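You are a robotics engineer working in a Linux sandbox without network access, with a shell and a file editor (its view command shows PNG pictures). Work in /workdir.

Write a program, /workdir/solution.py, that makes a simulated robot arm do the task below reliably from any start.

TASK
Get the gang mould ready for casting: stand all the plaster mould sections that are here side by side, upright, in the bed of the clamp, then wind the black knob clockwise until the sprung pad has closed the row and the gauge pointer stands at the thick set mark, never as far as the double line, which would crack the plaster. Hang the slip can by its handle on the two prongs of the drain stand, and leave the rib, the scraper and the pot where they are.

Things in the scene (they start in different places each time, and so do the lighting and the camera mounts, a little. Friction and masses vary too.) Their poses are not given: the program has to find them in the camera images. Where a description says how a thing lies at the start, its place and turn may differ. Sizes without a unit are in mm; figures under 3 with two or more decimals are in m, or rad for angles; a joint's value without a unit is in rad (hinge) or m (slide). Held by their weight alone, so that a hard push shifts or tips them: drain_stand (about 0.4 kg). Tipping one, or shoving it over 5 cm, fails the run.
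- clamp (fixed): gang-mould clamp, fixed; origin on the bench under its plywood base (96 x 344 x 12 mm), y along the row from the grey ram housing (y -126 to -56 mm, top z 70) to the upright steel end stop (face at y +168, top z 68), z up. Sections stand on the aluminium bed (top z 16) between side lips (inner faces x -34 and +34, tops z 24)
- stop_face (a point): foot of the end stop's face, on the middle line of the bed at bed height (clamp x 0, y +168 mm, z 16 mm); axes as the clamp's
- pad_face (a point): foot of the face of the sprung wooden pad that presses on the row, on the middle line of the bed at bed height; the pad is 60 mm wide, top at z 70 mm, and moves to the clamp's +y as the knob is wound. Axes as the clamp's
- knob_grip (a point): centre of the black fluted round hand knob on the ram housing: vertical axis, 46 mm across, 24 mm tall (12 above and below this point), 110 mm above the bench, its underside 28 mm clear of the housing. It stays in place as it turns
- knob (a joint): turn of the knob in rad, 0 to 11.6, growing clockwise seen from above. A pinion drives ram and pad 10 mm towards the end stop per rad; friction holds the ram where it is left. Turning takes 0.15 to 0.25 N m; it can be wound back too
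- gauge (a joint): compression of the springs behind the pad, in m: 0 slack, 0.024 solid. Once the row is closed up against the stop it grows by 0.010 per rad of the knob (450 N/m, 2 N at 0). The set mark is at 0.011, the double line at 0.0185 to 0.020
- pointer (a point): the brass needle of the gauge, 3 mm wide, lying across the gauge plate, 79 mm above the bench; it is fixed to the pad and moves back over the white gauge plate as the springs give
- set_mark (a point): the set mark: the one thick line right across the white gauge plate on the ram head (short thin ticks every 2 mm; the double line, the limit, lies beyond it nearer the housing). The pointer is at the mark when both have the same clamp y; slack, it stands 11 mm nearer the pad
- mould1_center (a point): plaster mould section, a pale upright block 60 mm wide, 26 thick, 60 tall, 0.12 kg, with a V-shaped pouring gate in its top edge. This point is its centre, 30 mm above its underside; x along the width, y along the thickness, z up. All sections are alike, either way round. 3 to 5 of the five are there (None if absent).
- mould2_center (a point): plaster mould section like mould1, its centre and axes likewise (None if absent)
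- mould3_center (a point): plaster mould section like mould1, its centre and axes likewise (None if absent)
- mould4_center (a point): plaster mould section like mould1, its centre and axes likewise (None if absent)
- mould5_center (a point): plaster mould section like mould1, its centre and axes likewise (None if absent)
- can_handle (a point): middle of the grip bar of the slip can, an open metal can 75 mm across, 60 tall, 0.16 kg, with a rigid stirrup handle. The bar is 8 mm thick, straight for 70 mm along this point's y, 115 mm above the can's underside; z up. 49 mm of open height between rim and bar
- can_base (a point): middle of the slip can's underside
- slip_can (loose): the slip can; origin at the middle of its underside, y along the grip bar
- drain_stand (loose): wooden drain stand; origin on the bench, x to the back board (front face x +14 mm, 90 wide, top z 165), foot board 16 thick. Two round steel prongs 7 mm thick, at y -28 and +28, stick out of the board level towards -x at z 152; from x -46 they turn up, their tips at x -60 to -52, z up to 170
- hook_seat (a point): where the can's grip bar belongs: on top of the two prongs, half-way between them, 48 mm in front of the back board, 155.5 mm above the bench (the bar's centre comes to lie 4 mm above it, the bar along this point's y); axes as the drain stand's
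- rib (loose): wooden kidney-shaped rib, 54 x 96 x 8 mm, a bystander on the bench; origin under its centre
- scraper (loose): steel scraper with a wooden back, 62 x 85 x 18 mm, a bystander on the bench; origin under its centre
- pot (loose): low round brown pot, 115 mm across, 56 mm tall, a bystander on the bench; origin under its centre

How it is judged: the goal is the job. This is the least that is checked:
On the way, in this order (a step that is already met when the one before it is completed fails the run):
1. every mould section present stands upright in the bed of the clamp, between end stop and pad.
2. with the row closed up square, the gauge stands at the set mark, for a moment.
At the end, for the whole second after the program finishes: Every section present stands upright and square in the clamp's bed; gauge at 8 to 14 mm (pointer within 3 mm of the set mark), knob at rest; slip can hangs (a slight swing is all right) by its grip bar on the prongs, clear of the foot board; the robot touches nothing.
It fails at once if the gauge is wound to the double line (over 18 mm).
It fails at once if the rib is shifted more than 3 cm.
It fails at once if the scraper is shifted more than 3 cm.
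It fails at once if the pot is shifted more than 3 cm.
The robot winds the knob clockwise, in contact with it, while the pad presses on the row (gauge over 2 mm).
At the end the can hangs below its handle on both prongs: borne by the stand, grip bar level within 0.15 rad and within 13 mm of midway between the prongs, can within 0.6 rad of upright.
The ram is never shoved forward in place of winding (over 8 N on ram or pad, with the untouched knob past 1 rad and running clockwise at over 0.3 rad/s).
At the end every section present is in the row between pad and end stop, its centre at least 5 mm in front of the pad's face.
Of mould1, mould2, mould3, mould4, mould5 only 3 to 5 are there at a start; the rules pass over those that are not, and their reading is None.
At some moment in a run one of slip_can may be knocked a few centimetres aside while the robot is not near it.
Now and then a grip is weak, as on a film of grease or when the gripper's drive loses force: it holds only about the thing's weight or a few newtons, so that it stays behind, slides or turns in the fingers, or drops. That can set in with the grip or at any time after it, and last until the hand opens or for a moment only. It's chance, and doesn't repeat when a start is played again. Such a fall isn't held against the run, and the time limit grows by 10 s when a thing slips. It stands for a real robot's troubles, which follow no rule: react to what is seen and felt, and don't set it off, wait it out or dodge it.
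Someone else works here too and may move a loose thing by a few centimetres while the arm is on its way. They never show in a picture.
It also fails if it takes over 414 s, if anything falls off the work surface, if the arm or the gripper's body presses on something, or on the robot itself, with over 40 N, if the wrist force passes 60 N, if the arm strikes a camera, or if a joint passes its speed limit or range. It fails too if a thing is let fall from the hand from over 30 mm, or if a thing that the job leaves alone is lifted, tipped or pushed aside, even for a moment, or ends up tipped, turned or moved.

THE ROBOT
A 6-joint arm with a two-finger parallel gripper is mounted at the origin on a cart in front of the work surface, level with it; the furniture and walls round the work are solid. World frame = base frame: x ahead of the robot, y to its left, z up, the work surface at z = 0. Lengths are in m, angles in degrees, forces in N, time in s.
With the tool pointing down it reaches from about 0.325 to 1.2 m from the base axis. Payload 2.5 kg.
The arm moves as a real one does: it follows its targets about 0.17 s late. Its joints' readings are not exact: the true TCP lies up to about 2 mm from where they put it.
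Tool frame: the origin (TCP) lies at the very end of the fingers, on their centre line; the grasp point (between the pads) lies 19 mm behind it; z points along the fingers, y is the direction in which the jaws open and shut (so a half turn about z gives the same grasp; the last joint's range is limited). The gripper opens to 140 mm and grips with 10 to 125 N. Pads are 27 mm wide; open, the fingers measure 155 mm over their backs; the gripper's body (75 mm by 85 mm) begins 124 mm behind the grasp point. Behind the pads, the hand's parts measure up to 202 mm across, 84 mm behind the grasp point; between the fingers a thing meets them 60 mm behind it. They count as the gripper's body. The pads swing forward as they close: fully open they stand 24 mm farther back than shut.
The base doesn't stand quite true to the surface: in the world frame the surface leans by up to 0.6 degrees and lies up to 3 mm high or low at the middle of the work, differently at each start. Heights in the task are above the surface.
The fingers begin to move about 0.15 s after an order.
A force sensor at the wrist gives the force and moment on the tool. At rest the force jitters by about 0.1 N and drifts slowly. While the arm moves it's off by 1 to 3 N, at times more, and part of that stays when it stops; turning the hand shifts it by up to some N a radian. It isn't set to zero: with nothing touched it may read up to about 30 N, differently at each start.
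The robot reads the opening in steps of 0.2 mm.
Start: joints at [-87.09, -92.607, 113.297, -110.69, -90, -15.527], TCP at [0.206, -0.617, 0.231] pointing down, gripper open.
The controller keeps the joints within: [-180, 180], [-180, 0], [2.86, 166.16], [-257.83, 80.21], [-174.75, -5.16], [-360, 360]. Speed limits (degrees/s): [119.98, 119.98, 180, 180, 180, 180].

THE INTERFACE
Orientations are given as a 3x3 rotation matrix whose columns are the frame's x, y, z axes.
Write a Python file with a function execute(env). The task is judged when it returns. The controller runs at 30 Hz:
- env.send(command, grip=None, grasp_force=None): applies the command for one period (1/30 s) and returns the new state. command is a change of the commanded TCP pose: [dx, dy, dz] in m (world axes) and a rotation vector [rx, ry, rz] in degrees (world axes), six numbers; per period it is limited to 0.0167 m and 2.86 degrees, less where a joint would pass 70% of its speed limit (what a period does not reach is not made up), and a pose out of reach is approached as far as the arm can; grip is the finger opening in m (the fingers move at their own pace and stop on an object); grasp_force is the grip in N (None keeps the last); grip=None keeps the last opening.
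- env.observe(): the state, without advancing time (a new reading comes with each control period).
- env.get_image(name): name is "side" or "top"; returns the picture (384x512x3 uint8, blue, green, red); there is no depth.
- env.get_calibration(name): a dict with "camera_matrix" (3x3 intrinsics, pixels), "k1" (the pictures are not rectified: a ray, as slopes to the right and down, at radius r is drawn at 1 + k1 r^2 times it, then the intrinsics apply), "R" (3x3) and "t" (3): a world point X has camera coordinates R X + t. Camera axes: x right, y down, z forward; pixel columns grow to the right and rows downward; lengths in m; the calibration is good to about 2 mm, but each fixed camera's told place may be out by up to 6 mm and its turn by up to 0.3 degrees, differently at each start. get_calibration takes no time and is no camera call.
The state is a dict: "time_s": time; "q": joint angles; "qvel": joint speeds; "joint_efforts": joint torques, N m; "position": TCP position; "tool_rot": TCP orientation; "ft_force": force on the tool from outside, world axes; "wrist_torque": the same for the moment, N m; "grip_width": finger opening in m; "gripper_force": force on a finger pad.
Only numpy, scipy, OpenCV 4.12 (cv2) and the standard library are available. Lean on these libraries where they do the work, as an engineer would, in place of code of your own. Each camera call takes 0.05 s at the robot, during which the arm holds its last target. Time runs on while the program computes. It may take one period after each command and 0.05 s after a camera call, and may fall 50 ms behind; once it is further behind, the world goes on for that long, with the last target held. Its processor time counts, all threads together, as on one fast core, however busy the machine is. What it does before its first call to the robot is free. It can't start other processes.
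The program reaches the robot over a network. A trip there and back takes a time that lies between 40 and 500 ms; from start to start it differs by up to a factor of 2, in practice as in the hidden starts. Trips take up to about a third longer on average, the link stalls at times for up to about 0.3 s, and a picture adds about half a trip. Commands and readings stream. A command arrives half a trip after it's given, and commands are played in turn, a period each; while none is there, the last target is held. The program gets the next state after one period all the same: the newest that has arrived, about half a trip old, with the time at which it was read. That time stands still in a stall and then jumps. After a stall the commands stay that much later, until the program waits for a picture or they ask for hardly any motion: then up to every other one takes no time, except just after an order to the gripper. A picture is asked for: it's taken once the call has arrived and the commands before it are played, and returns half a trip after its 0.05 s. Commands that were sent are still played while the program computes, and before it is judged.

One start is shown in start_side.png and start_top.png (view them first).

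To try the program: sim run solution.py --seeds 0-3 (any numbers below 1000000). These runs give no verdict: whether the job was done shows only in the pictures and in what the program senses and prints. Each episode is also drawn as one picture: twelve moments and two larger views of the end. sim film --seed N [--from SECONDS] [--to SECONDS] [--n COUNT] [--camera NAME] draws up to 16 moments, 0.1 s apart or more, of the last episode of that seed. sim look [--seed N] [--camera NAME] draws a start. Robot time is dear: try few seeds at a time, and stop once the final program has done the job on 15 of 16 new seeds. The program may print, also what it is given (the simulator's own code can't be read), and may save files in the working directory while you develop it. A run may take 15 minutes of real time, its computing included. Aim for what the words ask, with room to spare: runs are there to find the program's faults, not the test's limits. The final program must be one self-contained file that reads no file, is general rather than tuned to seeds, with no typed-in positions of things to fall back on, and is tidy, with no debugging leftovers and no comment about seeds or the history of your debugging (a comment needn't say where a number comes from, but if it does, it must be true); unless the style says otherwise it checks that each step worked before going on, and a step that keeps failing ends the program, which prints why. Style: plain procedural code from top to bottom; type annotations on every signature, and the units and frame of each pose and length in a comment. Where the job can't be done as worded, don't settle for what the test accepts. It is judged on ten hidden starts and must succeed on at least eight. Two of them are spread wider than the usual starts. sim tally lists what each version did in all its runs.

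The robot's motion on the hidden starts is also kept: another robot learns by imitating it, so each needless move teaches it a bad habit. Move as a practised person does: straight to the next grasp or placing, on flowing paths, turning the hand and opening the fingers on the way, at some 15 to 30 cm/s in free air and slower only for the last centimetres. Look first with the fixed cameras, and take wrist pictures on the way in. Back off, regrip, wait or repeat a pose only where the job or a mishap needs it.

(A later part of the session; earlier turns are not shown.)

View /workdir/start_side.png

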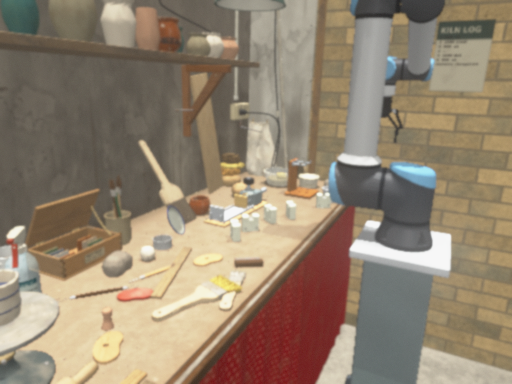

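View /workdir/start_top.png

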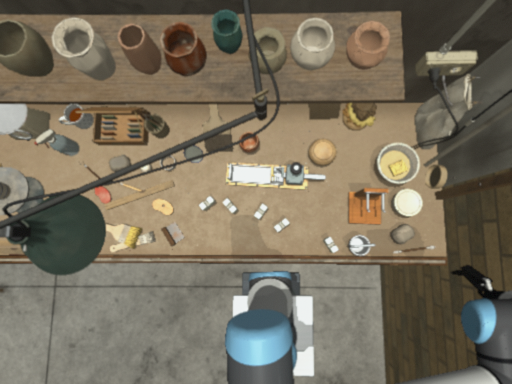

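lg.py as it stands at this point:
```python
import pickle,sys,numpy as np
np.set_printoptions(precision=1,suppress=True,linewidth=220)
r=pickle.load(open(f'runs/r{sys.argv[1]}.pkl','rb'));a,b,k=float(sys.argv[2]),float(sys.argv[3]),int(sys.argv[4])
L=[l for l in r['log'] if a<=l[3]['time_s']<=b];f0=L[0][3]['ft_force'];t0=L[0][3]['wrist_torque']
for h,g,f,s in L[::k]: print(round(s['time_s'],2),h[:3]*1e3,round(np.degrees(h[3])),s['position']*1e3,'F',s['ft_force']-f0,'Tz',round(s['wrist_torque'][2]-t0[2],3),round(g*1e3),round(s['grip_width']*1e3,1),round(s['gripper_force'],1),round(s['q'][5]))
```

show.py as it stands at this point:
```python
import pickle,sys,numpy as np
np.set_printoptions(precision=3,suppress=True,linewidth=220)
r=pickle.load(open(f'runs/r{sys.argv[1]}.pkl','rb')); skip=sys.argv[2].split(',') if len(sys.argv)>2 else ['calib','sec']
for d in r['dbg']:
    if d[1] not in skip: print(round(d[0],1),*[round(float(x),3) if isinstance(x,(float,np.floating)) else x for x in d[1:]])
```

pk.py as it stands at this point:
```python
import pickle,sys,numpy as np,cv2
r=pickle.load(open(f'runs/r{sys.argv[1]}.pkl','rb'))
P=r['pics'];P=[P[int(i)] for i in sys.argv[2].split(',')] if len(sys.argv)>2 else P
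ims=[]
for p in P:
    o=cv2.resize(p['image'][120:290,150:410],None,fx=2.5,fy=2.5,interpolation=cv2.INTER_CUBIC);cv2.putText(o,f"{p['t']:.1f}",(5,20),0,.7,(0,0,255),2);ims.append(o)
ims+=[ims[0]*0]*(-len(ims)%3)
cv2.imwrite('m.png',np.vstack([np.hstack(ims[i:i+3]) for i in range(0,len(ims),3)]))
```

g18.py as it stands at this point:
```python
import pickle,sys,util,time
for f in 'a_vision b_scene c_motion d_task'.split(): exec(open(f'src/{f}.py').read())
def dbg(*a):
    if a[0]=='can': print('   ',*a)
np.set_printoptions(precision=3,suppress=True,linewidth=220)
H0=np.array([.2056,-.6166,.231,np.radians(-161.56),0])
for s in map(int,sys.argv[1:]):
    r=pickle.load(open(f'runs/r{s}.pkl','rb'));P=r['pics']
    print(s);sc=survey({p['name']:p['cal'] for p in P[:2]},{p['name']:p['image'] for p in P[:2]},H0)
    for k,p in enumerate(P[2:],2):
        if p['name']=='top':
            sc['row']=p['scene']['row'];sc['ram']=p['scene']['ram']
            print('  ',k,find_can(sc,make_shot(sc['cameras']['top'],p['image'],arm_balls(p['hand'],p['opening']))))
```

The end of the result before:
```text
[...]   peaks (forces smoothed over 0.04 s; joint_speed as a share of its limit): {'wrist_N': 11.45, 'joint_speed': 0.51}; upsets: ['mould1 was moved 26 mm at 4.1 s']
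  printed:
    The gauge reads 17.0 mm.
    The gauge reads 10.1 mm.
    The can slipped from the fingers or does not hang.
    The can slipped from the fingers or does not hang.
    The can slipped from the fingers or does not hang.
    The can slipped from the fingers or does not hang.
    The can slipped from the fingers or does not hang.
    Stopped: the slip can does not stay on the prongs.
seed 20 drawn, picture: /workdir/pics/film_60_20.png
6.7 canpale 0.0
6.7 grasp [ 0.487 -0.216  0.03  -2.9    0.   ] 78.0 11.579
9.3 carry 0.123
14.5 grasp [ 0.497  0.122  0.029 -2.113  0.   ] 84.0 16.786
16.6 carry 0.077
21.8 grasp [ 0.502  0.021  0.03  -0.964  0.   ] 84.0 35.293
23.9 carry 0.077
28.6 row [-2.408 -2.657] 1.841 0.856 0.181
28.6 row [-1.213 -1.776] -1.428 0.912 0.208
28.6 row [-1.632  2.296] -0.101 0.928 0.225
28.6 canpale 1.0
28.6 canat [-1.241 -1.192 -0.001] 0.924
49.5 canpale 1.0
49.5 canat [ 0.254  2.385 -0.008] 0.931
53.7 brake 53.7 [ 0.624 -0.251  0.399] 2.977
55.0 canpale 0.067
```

```bash
cd /workdir && python3 lg.py 18 34.4 38 2 | cut -c1-150; python3 show.py 20 calib,sec,tie,hand,cap,check | sed -n '1,3p;/^28.6 stand/,$p'; python3 show.py 19 calib,sec,tie,hand,cap,check | sed -n '/^29.1 stand/,$p'; python3 - <<'E'
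import pickle,numpy as np
for s in (19,):
    r=pickle.load(open(f'runs/r{s}.pkl','rb'));F=np.array([l[3]['ft_force'] for l in r['log']]);n=np.linalg.norm(F-F[0],axis=1);i=n.argmax();print(s,r['log'][i][3]['time_s'],F[i]-F[0])
r=pickle.load(open(f'runs/r20.pkl','rb'));print([(i,p['name'],round(p['t'],1)) for i,p in enumerate(r['pics'])])
E
python3 pk.py 20 0,7,8,9,10,11
```

View /workdir/m.png

```text
34.4 [593.6 -47.1  90.2] 47 [593.8 -47.2 133.9] F [0. 0. 0.] Tz 0.0 52 70.1 0.0 -159
34.47 [593.6 -47.1  90.2] 47 [593.8 -47.2 127.2] F [0.5 0.4 0.2] Tz 0.003 50 70.1 0.0 -159
34.5 [593.6 -47.1  90.2] 47 [593.8 -47.2 123.5] F [ 0.   0.  -0.2] Tz -0.015 46 70.1 0.0 -159
34.57 [593.6 -47.1  90.2] 47 [593.7 -47.1 115.9] F [-0.3  0.5 -0.8] Tz -0.005 0 70.1 0.0 -159
34.63 [593.6 -47.1  90.2] 47 [593.7 -47.1 108.3] F [ 0.   0.5 -0.7] Tz -0.008 0 70.1 0.0 -159
34.73 [593.6 -47.1  90.2] 47 [593.5 -47.   99.8] F [-1.1 -0.1 -1.1] Tz -0.006 0 70.1 0.0 -159
34.79 [593.6 -47.1  90.2] 47 [593.4 -47.   95.7] F [-0.2  0.  -0.5] Tz -0.007 0 70.1 0.0 -159
34.87 [593.6 -47.1  90.2] 47 [593.4 -47.   92.6] F [ 0.1  0.3 -0.4] Tz 0.002 0 70.1 0.0 -159
34.93 [593.6 -47.1  90.2] 47 [593.4 -47.   91.3] F [-0.3  0.4 -0.6] Tz -0.009 0 70.1 0.0 -159
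35.0 [593.6 -47.1  90.2] 47 [593.5 -47.   90.7] F [-0.1  0.4 -0.7] Tz 0.001 0 60.0 0.0 -159
35.08 [593.6 -47.1  90.2] 47 [593.5 -47.   90.4] F [-0.1  0.3 -0.4] Tz -0.009 0 52.7 0.0 -159
35.15 [593.6 -47.1  90.2] 47 [593.6 -47.1  90.3] F [-0.2  0.5 -0.3] Tz -0.0 0 52.4 0.0 -159
0 clamp [0.636 0.035 0.014 6.353] 0.815
0 can [ 0.377 -0.277  0.     2.491] 0.896 0.865 1.0
6.7 canpale 0.0
28.6 stand [ 0.498 -0.067  0.     0.217]
28.6 canpale 1.0
28.6 canat [-1.241 -1.192 -0.001] 0.924
31.1 knob 45.571 [-3.635 -8.61   2.351] 9.476 [ 0.657 -0.05   0.091  1.541  0.   ]
39.2 wound [-0.184 -1.078]
45.4 knob 45.571 [ 0.914 -2.171  0.308] -0.604 [ 0.657 -0.05   0.091 -6.933  0.   ]
47.0 wound [-0.076 -1.101]
49.5 stand [ 0.149 -0.04   0.     0.185]
49.5 canpale 1.0
49.5 canat [ 0.254  2.385 -0.008] 0.931
53.7 brake 53.7 [ 0.624 -0.251  0.399] 2.977
55.0 canpale 0.067
55.0 stand [ 0.226  0.379  0.    -0.195]
55.0 can [ 0.392 -0.339  0.     0.292] 0.824 0.742 0.971
55.0 canmove [-116.697   32.445   -0.044   24.   ]
59.4 stand [ 0.166 -0.145  0.     0.172]
59.4 can [ 0.389 -0.336  0.     0.524] 0.91 0.723 0.958
59.4 canmove [-2.165  2.098  0.    13.197]
63.5 stand [ 0.183 -0.194  0.    -0.13 ]
63.5 can [ 0.389 -0.336  0.     0.524] 0.912 0.731 0.955
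63.5 canmove [ 0.723 -0.141  0.     0.038]
67.7 stand [-0.053 -0.076  0.     0.207]
67.7 can [ 0.39  -0.336  0.     0.524] 0.912 0.73 0.955
67.7 canmove [ 1.306 -0.521  0.     0.02 ]
29.1 stand False
29.1 can [ 0.388 -0.383  0.     0.888] 1.016 0.875 0.997
29.1 canmove [42.812 31.376  0.     1.687]
31.9 knob 45.571 [-3.349 -9.435  1.755] 9.596 [ 0.629 -0.072  0.089  1.612  0.   ]
40.1 wound [-0.942 -1.123]
43.3 stand [ 0.115 -0.407  0.    -0.063]
43.3 canpale 0.993
43.3 canat [2.032 0.726 0.008] 0.773
47.0 brake 46.983 [-0.277  0.135 -1.212] 0.458
48.9 stand [0.089 0.479 0.    0.409]
48.9 can [ 0.389 -0.384  0.     0.916] 1.045 0.886 1.0
48.9 canmove [-5.772 -3.841  0.    40.737]
56.1 canpale 0.96
56.1 canat [ 2.293 -0.602  0.003] 0.894
19 11.525 [-7.50820996 -1.27007839 44.67212495]
[(0, 'top', 0.4), (1, 'side', 0.9), (2, 'top', 4.7), (3, 'side', 5.3), (4, 'top', 7.3), (5, 'side', 15.0), (6, 'side', 22.3), (7, 'top', 29.1), (8, 'top', 42.4), (9, 'top', 50.0), (10, 'top', 55.6), (11, 'top', 60.0), (12, 'top', 64.1), (13, 'top', 68.2), (14, 'top', 72.3)]
```

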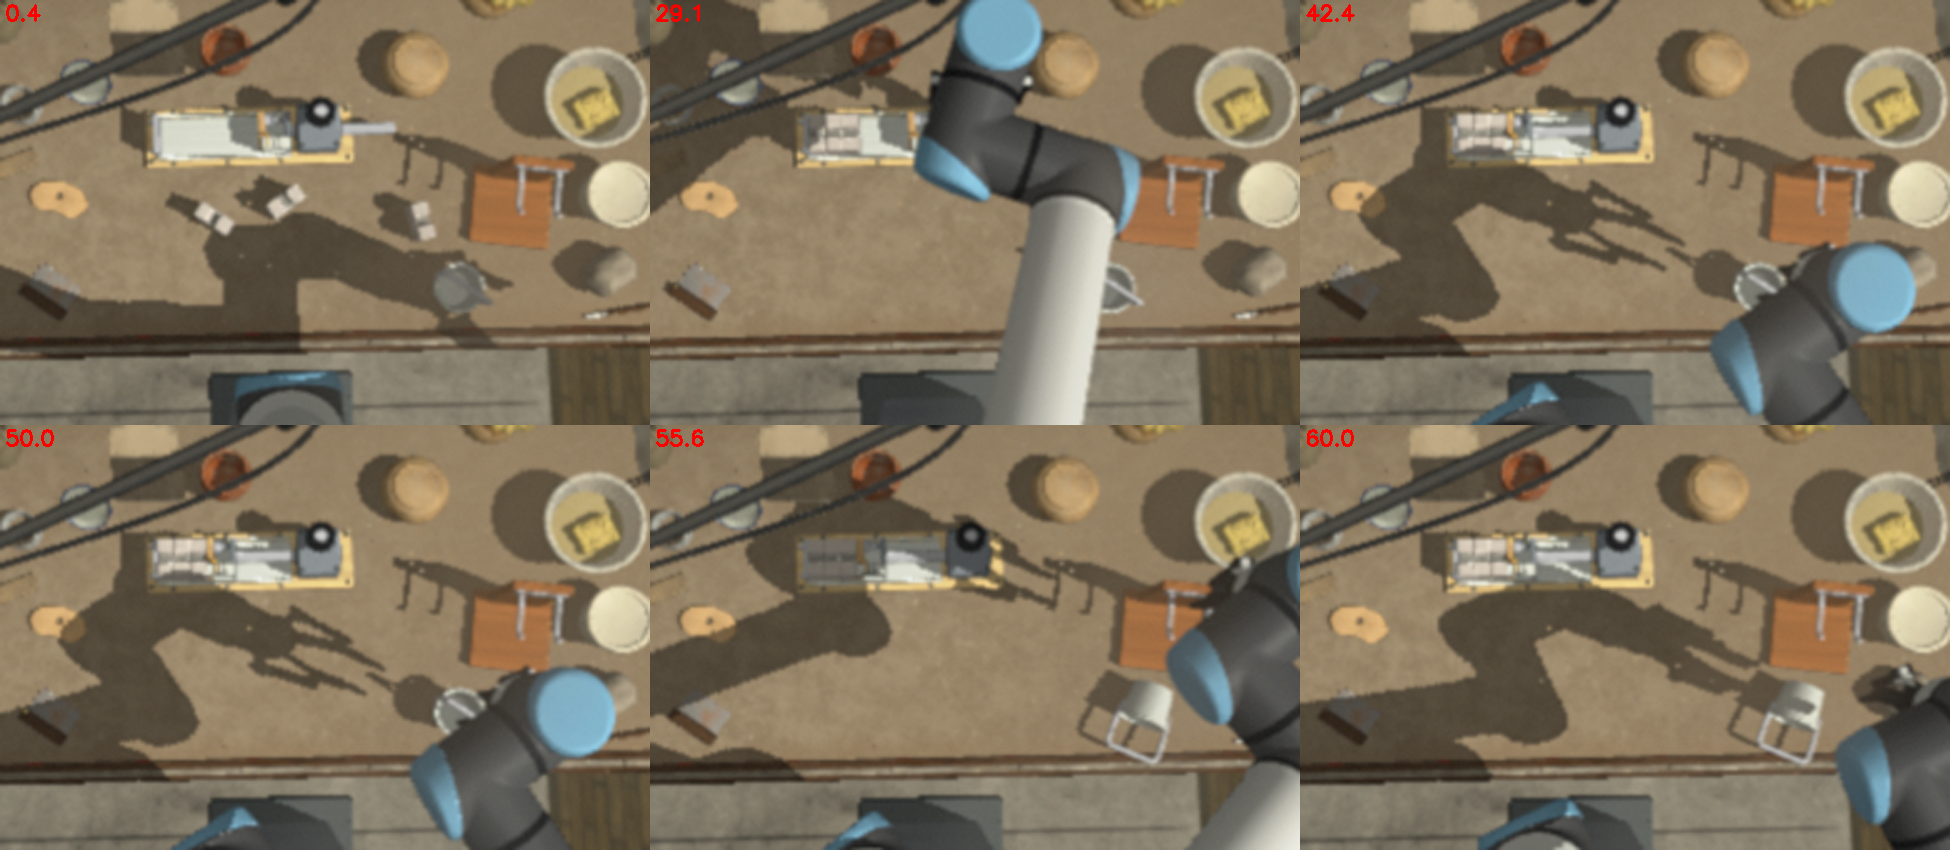

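```bash
cd /workdir && python3 lg.py 19 9.6 12.4 3 | cut -c1-150; echo; python3 lg.py 20 51.0 54 3 | cut -c1-150; echo; python3 lg.py 19 45.8 47.2 3 | cut -c1-150; echo;  python3 lg.py 19 51.0 54 6 | cut -c1-150; cat > g22.py <<'E'
import pickle,sys,numpy as np,cv2
np.set_printoptions(precision=3,suppress=True,linewidth=220)
for s in (3,5,7,8,9,10,11,12,13,14,15,19,20):
    r=pickle.load(open(f'runs/r{s}.pkl','rb'))
    for k,w in zip([d for d in r['dbg'] if d[1]=='knob'],[d for d in r['dbg'] if d[1]=='wound']):
        T=np.array([l[3]['time_s'] for l in r['log']]);tz=np.array([l[3]['wrist_torque'][2] for l in r['log']]);q=np.radians([l[3]['q'][5] for l in r['log']])
        i0=np.searchsorted(T,k[0]);i1=np.searchsorted(T,w[0]);gf=np.array([l[3]['gripper_force'] for l in r['log']])
        c=tz[i0-22]; a=q[i0:i1]-q[i0];m=abs(a)>.12;a=a[m];y=(tz[i0:i1]-c)[m]
        if len(a)<5: continue
        X=np.c_[np.ones(len(a)),np.cos(a)-1,np.sin(a)];sol=np.linalg.lstsq(X,y,rcond=None)[0];res=y-X@sol
        d=np.abs(np.diff(res))
        print(s,round(k[4],1),'first',y[:3].mean().round(3),sol,'res',res.min().round(3),res.max().round(3),'jump',d.max().round(3), np.abs(res[4:]-res[:-4]).max().round(3),gf[i0:i1].min().round(1))
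E
python3 g22.py
```

```text
9.62 [533.5  22.3  76.2] -144 [511.2 -62.9  33.9] F [0. 0. 0.] Tz 0.0 0 59.5 12.3 2
9.78 [540.3  48.6  76.2] -152 [511.1 -62.9  45. ] F [-0.5 -0.3  1.4] Tz -0.001 0 59.5 12.3 2
9.85 [547.1  74.9  76.2] -160 [511.3 -62.7  53. ] F [-0.8  0.   1.6] Tz 0.004 0 59.5 12.3 2
9.95 [553.9 101.2  76.2] -168 [512.2 -60.2  63.4] F [-0.5 -1.2  0.7] Tz 0.01 0 59.5 12.3 3
10.07 [560.7 127.5  76.2] -175 [516.  -46.6  72.1] F [-0.4 -1.5  1.9] Tz 0.014 0 59.5 12.3 9
10.18 [568.  152.7  76.1] -183 [521.3 -26.5  74.9] F [-1.6 -1.3  2.1] Tz -0.014 0 59.5 12.3 18
10.28 [578.9 169.5  75.8] -188 [527.6  -2.3  75.7] F [-1.9 -1.2  0.6] Tz -0.031 0 59.5 12.3 28
10.38 [595.5 173.   75.1] -190 [534.8  25.5  76. ] F [-1.3 -1.1  0.5] Tz -0.054 66 59.5 12.3 39
10.43 [615.  169.9  74.2] -190 [538.2  38.5  76.1] F [ 0.6 -1.1  0.7] Tz -0.06 66 59.5 12.3 44
10.5 [634.  166.5  73. ] -190 [542.7  55.9  76.1] F [-1.  -1.1  0.5] Tz -0.064 0 59.5 12.3 52
10.68 [647.6 164.8  70. ] -190 [555.2 103.9  76.2] F [-0.8  0.5  0.3] Tz -0.101 0 59.5 12.3 71
10.75 [652.6 165.7  64. ] -190 [559.8 121.3  76.2] F [0.4 1.  0. ] Tz -0.107 0 59.5 12.3 78
10.84 [653.3 167.7  57.4] -190 [566.7 143.6  76.1] F [-1.2  1.4  0. ] Tz -0.133 0 59.5 12.3 87
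10.91 [653.7 169.8  52.5] -190 [573.2 156.4  76. ] F [-1.8  2.1  1.3] Tz -0.148 0 59.5 12.3 93
10.98 [654.  171.6  49.1] -190 [582.7 165.4  75.7] F [-1.2  0.9  0.4] Tz -0.153 0 59.5 12.3 96
11.18 [654.2 172.7  47. ] -190 [617.6 168.4  74.2] F [0.5 0.6 2.6] Tz -0.15 0 65.5 0.0 99
11.28 [654.3 173.   46.5] -190 [633.4 166.6  72.8] F [ 0.8 -0.5  9.5] Tz -0.139 0 60.2 12.8 100
11.38 [654.3 173.   46.4] -190 [645.9 165.6  69.8] F [-0.   0.  15.3] Tz -0.146 0 60.2 13.8 100
11.47 [654.3 173.   46.4] -190 [652.3 166.3  65.2] F [-5.4 -1.2 37.1] Tz -0.152 84 60.2 18.1 100
11.56 [654.3 173.   46.4] -190 [655.  167.6  61.2] F [ 2.2 -1.3 20.7] Tz -0.181 84 60.2 18.1 100
11.66 [654.3 173.   46.4] -190 [654.1 169.5  54.5] F [-5.2 -2.8 22.5] Tz -0.162 84 59.5 12.2 100
11.74 [654.3 173.   47. ] -190 [655.  170.8  51.9] F [-4.8 -2.8 25.1] Tz -0.143 84 59.5 13.1 100
11.87 [654.3 173.   54.6] -190 [655.5 172.   49.3] F [-9.1 -8.5 32.7] Tz 0.109 84 59.5 17.3 100
11.92 [653.5 174.3  73.5] -190 [655.6 172.   48.9] F [-11.  -10.9  36.1] Tz 0.247 84 59.5 19.1 100
12.02 [648.2 183.5  90.3] -190 [655.7 172.1  48.5] F [-12.3 -13.   37.9] Tz 0.344 84 59.5 20.2 100
12.12 [636.6 203.1  95.5] -190 [654.7 172.8  47. ] F [-0.3  0.2  1.8] Tz -0.143 84 79.9 0.0 100
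12.26 [622.5 227.   95.7] -189 [654.3 173.   46.5] F [ 0.1 -0.2  1.9] Tz -0.144 84 84.0 0.0 100
12.35 [608.2 251.2  95.6] -188 [654.3 173.   46.5] F [ 0.1 -0.   2. ] Tz -0.159 84 84.0 0.0 100

51.0 [ 379.6 -269.5   99.3] -397 [ 379.8 -269.9  136.2] F [0. 0. 0.] Tz 0.0 0 44.0 0.0 250
51.11 [ 379.6 -269.5   99.3] -397 [ 379.7 -269.7  125. ] F [0.4 0.6 0.1] Tz 0.0 0 44.0 0.0 250
51.17 [ 379.6 -269.5   99.3] -397 [ 379.7 -269.7  117.6] F [ 0.2  0.8 -0.9] Tz 0.009 0 44.0 0.0 250
51.34 [ 379.6 -269.5   99.3] -397 [ 379.5 -269.4  103.9] F [-0.  -0.  -1.3] Tz 0.006 0 44.0 0.0 250
51.44 [ 379.6 -269.5   99.3] -397 [ 379.5 -269.4  100.8] F [-0.  -0.5 -1.1] Tz -0.001 0 44.0 0.0 250
51.52 [ 379.6 -269.5   99.3] -397 [ 379.5 -269.4   99.8] F [-0.2 -0.3 -1. ] Tz 0.006 0 44.0 0.0 250
51.64 [ 379.6 -269.5   99.3] -397 [ 379.6 -269.5   99.4] F [-0.1 -0.3 -0.8] Tz 0.002 0 17.4 0.0 250
51.73 [ 379.6 -269.5   99.3] -397 [ 379.5 -269.5   99.3] F [-0.3 -0.  -1.6] Tz 0.001 0 6.9 14.8 250
51.83 [ 379.6 -269.5   99.4] -397 [ 379.5 -269.5   99.3] F [-0.4 -0.1 -1.1] Tz 0.004 0 6.9 14.8 250
51.94 [ 379.6 -269.5  101.2] -397 [ 379.5 -269.5   99.3] F [-0.4 -0.1 -0.9] Tz 0.0 0 6.9 14.8 250
52.03 [ 379.6 -269.5  108.1] -397 [ 379.5 -269.5   99.3] F [-0.4 -0.  -1. ] Tz -0.002 0 6.9 14.8 250
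52.13 [ 379.8 -269.9  119.2] -397 [ 379.5 -269.5   99.3] F [-0.4 -0.1 -1. ] Tz -0.0 0 6.9 14.8 250
52.24 [ 382.9 -274.5  130.3] -396 [ 379.5 -269.5   99.3] F [-0.4 -0.2 -1.4] Tz 0.006 0 6.9 14.8 250
52.35 [ 391.2 -286.7  139.7] -392 [ 379.4 -269.4   99.9] F [-0.3 -0.6 -2.8] Tz -0.005 0 6.9 14.7 250
52.43 [ 402.4 -303.2  148.2] -386 [ 379.4 -269.3  102.1] F [-0.1 -0.4 -3.1] Tz 0.0 0 6.9 14.7 250
52.53 [ 413.8 -320.   156.6] -381 [ 379.4 -269.3  107.5] F [-0.6  0.2 -3.2] Tz -0.002 0 6.9 14.7 250
52.64 [ 425.2 -336.8  165. ] -376 [ 380.1 -270.3  117.4] F [-0.7  0.4 -2.5] Tz 0.004 0 6.9 14.7 250
52.69 [ 436.6 -352.   172.6] -371 [ 381.4 -272.1  122.6] F [-1.8  0.9 -2.2] Tz -0.01 0 6.9 14.7 249
52.81 [ 448.3 -361.3  176.9] -368 [ 387.9 -281.8  134.1] F [-1.5  0.1 -2.9] Tz -0.018 0 6.9 14.7 246
52.93 [ 460.1 -364.6  177.8] -367 [ 399.7 -299.2  145.5] F [-0.1 -1.3 -2.1] Tz -0.023 0 6.9 14.7 240
53.05 [ 472.  -366.1  177.9] -367 [ 412.4 -317.9  155.5] F [ 0.8 -1.  -2.7] Tz -0.053 13 6.9 14.7 234
53.14 [ 483.9 -367.7  177.9] -367 [ 422.8 -333.   163.2] F [ 1.2 -1.  -2.5] Tz -0.063 0 6.9 14.7 230
53.23 [ 495.6 -369.2  177.8] -367 [ 433.2 -346.5  169.9] F [-1.3 -1.2 -2.5] Tz -0.071 0 6.9 14.7 226
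53.33 [ 504.4 -370.3  175.7] -367 [ 444.9 -356.9  174.8] F [ 1.4 -1.6 -2.3] Tz -0.084 0 6.9 14.7 223
53.44 [ 507.7 -370.8  170. ] -367 [ 457.6 -362.6  177. ] F [ 0.3 -1.3 -2.8] Tz -0.095 0 6.9 14.7 222
53.54 [ 508.  -370.8  162.2] -367 [ 469.4 -365.4  177.6] F [ 0.1 -0.  -1.8] Tz -0.105 0 12.6 0.0 223
53.64 [ 508.  -370.8  155.2] -367 [ 481.3 -367.3  177.9] F [ 0.3 -0.2 -0.7] Tz -0.108 0 12.8 0.0 223
53.73 [ 508.  -370.9  150.4] -367 [ 491.7 -368.8  177.7] F [ 0.7 -0.8  0.1] Tz -0.095 0 0.2 0.0 224
53.85 [ 508.  -370.9  148.6] -367 [ 501.7 -370.2  175.1] F [ 1.7 -0.7 -0.7] Tz -0.08 0 0.0 0.0 225
53.95 [ 508.  -370.9  148.6] -367 [ 505.9 -370.7  169.9] F [ 1.1 -1.2 -1.3] Tz -0.097 36 0.0 0.0 225

45.82 [ 387.3 -384.4   94.7] -309 [ 387.3 -384.4   94.8] F [0. 0. 0.] Tz 0.0 0 7.1 7.3 156
45.9 [ 387.3 -384.4   94.7] -309 [ 387.3 -384.4   94.7] F [-1.9 -1.8 -1.8] Tz 0.074 0 6.9 14.2 156
46.03 [ 387.3 -384.4   94.9] -309 [ 387.3 -384.4   94.7] F [-1.7 -1.8 -1.7] Tz 0.061 0 6.9 14.2 156
46.12 [ 387.3 -384.4   98.2] -309 [ 387.3 -384.4   94.7] F [-1.8 -1.6 -1.6] Tz 0.066 0 6.9 14.2 156
46.23 [ 387.3 -384.4  106.9] -309 [ 387.3 -384.4   94.7] F [-1.8 -1.8 -1.6] Tz 0.06 0 6.9 14.2 156
46.33 [ 387.8 -384.2  118.3] -310 [ 387.3 -384.4   94.7] F [-1.8 -1.8 -1.5] Tz 0.072 0 6.9 14.2 156
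46.42 [ 390.4 -382.7  128. ] -313 [ 387.3 -384.4   94.7] F [-1.8 -1.6 -1.6] Tz 0.064 0 6.9 14.2 156
46.53 [ 395.9 -379.8  135.2] -320 [ 387.3 -384.4   94.7] F [-1.8 -1.9 -1.8] Tz 0.069 0 6.9 14.2 156
46.62 [ 402.2 -376.4  141.7] -327 [ 387.3 -384.3   94.8] F [-1.5 -1.9 -3.1] Tz 0.067 0 6.9 14.1 156
46.73 [ 408.6 -373.   148.1] -335 [ 387.2 -384.2   96.5] F [-1.5 -2.  -3.7] Tz 0.069 0 6.9 13.6 156
46.81 [ 415.  -369.5  154.6] -343 [ 387.2 -384.1  100.7] F [-1.8 -1.9 -3.9] Tz 0.066 0 6.9 12.6 156
46.91 [ 421.4 -366.1  161. ] -351 [ 387.4 -384.1  109.3] F [-3.  -0.9 -4.5] Tz 0.068 0 6.9 11.6 156
46.92 [ 428.  -362.9  167.2] -358 [ 387.4 -384.1  110.1] F [-3.3 -1.1 -4.5] Tz 0.067 0 6.9 11.6 156
47.02 [ 436.2 -361.   171.5] -363 [ 389.1 -383.8  120.3] F [-3.  -1.7 -2.8] Tz 0.083 0 0.0 0.0 158
47.2 [ 440.1 -360.4  172.9] -365 [ 396.8 -379.5  135. ] F [-1.5 -1.8 -1.9] Tz 0.083 0 0.0 0.0 168

51.02 [ 388.7 -384.4  101.3] -308 [ 359.4 -424.   139.4] F [0. 0. 0.] Tz 0.0 44 44.0 0.0 181
51.24 [ 388.7 -384.4   94.7] -308 [ 373.8 -404.6  139. ] F [0.6 0.6 0.3] Tz -0.044 44 44.0 0.0 168
51.46 [ 388.7 -384.4   94.7] -308 [ 385.7 -388.9  131.4] F [0.1 0.5 0.4] Tz -0.049 0 44.0 0.0 157
51.64 [ 388.7 -384.4   94.7] -308 [ 388.3 -385.   112.3] F [-0.7 -0.5  0.2] Tz -0.065 0 44.0 0.0 155
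51.77 [ 388.7 -384.4   94.7] -308 [ 388.5 -384.4  101.3] F [ 0.   0.1 -0.4] Tz -0.067 0 44.0 0.0 154
51.98 [ 388.7 -384.4   94.7] -308 [ 388.6 -384.3   95.3] F [-0.1  0.4 -0.1] Tz -0.058 0 36.2 0.0 154
52.26 [ 388.7 -384.4   94.7] -308 [ 388.7 -384.5   94.9] F [-0.4  0.8  2.3] Tz -0.064 0 6.9 14.6 154
52.46 [ 388.7 -384.4  100.6] -308 [ 388.7 -384.5   94.8] F [-0.3  0.9  2.2] Tz -0.057 0 6.9 14.6 154
52.6 [ 389.6 -383.9  121.8] -309 [ 388.7 -384.5   94.8] F [-0.4  0.9  2.2] Tz -0.065 0 6.9 14.6 154
52.83 [ 398.6 -378.8  137.1] -320 [ 388.7 -384.4   94.9] F [ 0.   0.1 -0.8] Tz -0.061 0 6.9 14.3 154
53.06 [ 410.6 -372.   149.6] -336 [ 388.5 -384.1  103. ] F [-0.2 -0.1 -2. ] Tz -0.061 0 6.9 14.3 154
53.21 [ 422.5 -365.3  162.1] -352 [ 389.5 -383.8  116.9] F [ 0.2  0.2 -1.6] Tz -0.06 0 6.9 14.3 156
53.41 [ 437.2 -360.6  171.8] -364 [ 396.6 -379.9  133.5] F [-0.1 -1.  -1.8] Tz -0.027 0 6.9 14.3 166
53.53 [ 460.  -361.9  173.1] -365 [ 403.5 -376.   141.7] F [-1.2  1.8 -0.2] Tz -0.027 0 6.9 14.3 176
53.83 [ 483.8 -364.1  173.1] -365 [ 420.3 -366.5  159.6] F [-0.  -0.  -0.7] Tz 0.023 0 6.9 14.3 200
3 4.6 first 0.143 [ 0.158  0.026 -0.015] res -0.025 0.022 jump 0.022 0.022 17.7
5 4.7 first 0.139 [ 0.179 -0.376 -0.177] res -0.027 0.028 jump 0.025 0.031 15.7
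7 9.6 first 0.15 [0.151 0.075 0.069] res -0.023 0.044 jump 0.021 0.025 16.1
8 6.4 first 0.149 [ 0.171 -0.024 -0.005] res -0.023 0.035 jump 0.019 0.029 17.6
9 6.7 first 0.155 [ 0.168 -0.039  0.093] res -0.032 0.03 jump 0.024 0.032 18.3
10 9.2 first 0.191 [0.161 0.356 0.315] res -0.032 0.046 jump 0.027 0.033 13.6
11 4.5 first 0.155 [0.162 0.052 0.038] res -0.019 0.02 jump 0.028 0.029 12.2
12 4.4 first 0.13 [ 0.173  0.382 -0.092] res -0.027 0.016 jump 0.018 0.027 11.2
13 9.9 first 0.171 [0.144 0.424 0.275] res -0.024 0.039 jump 0.024 0.022 17.4
14 3.8 first 0.179 [0.198 0.033 0.091] res -0.043 0.037 jump 0.028 0.038 11.5
15 9.1 first 0.18 [0.174 0.05  0.073] res -0.023 0.045 jump 0.024 0.028 9.0
19 9.6 first 0.146 [ 0.148 -0.145  0.009] res -0.02 0.059 jump 0.029 0.032 10.1
20 9.5 first 0.147 [ 0.145 -0.208  0.006] res -0.044 0.046 jump 0.023 0.034 9.9
20 -0.6 first -0.118 [-0.02  -1.197  0.638] res -0.009 0.01 jump 0.011 0.015 10.5
```

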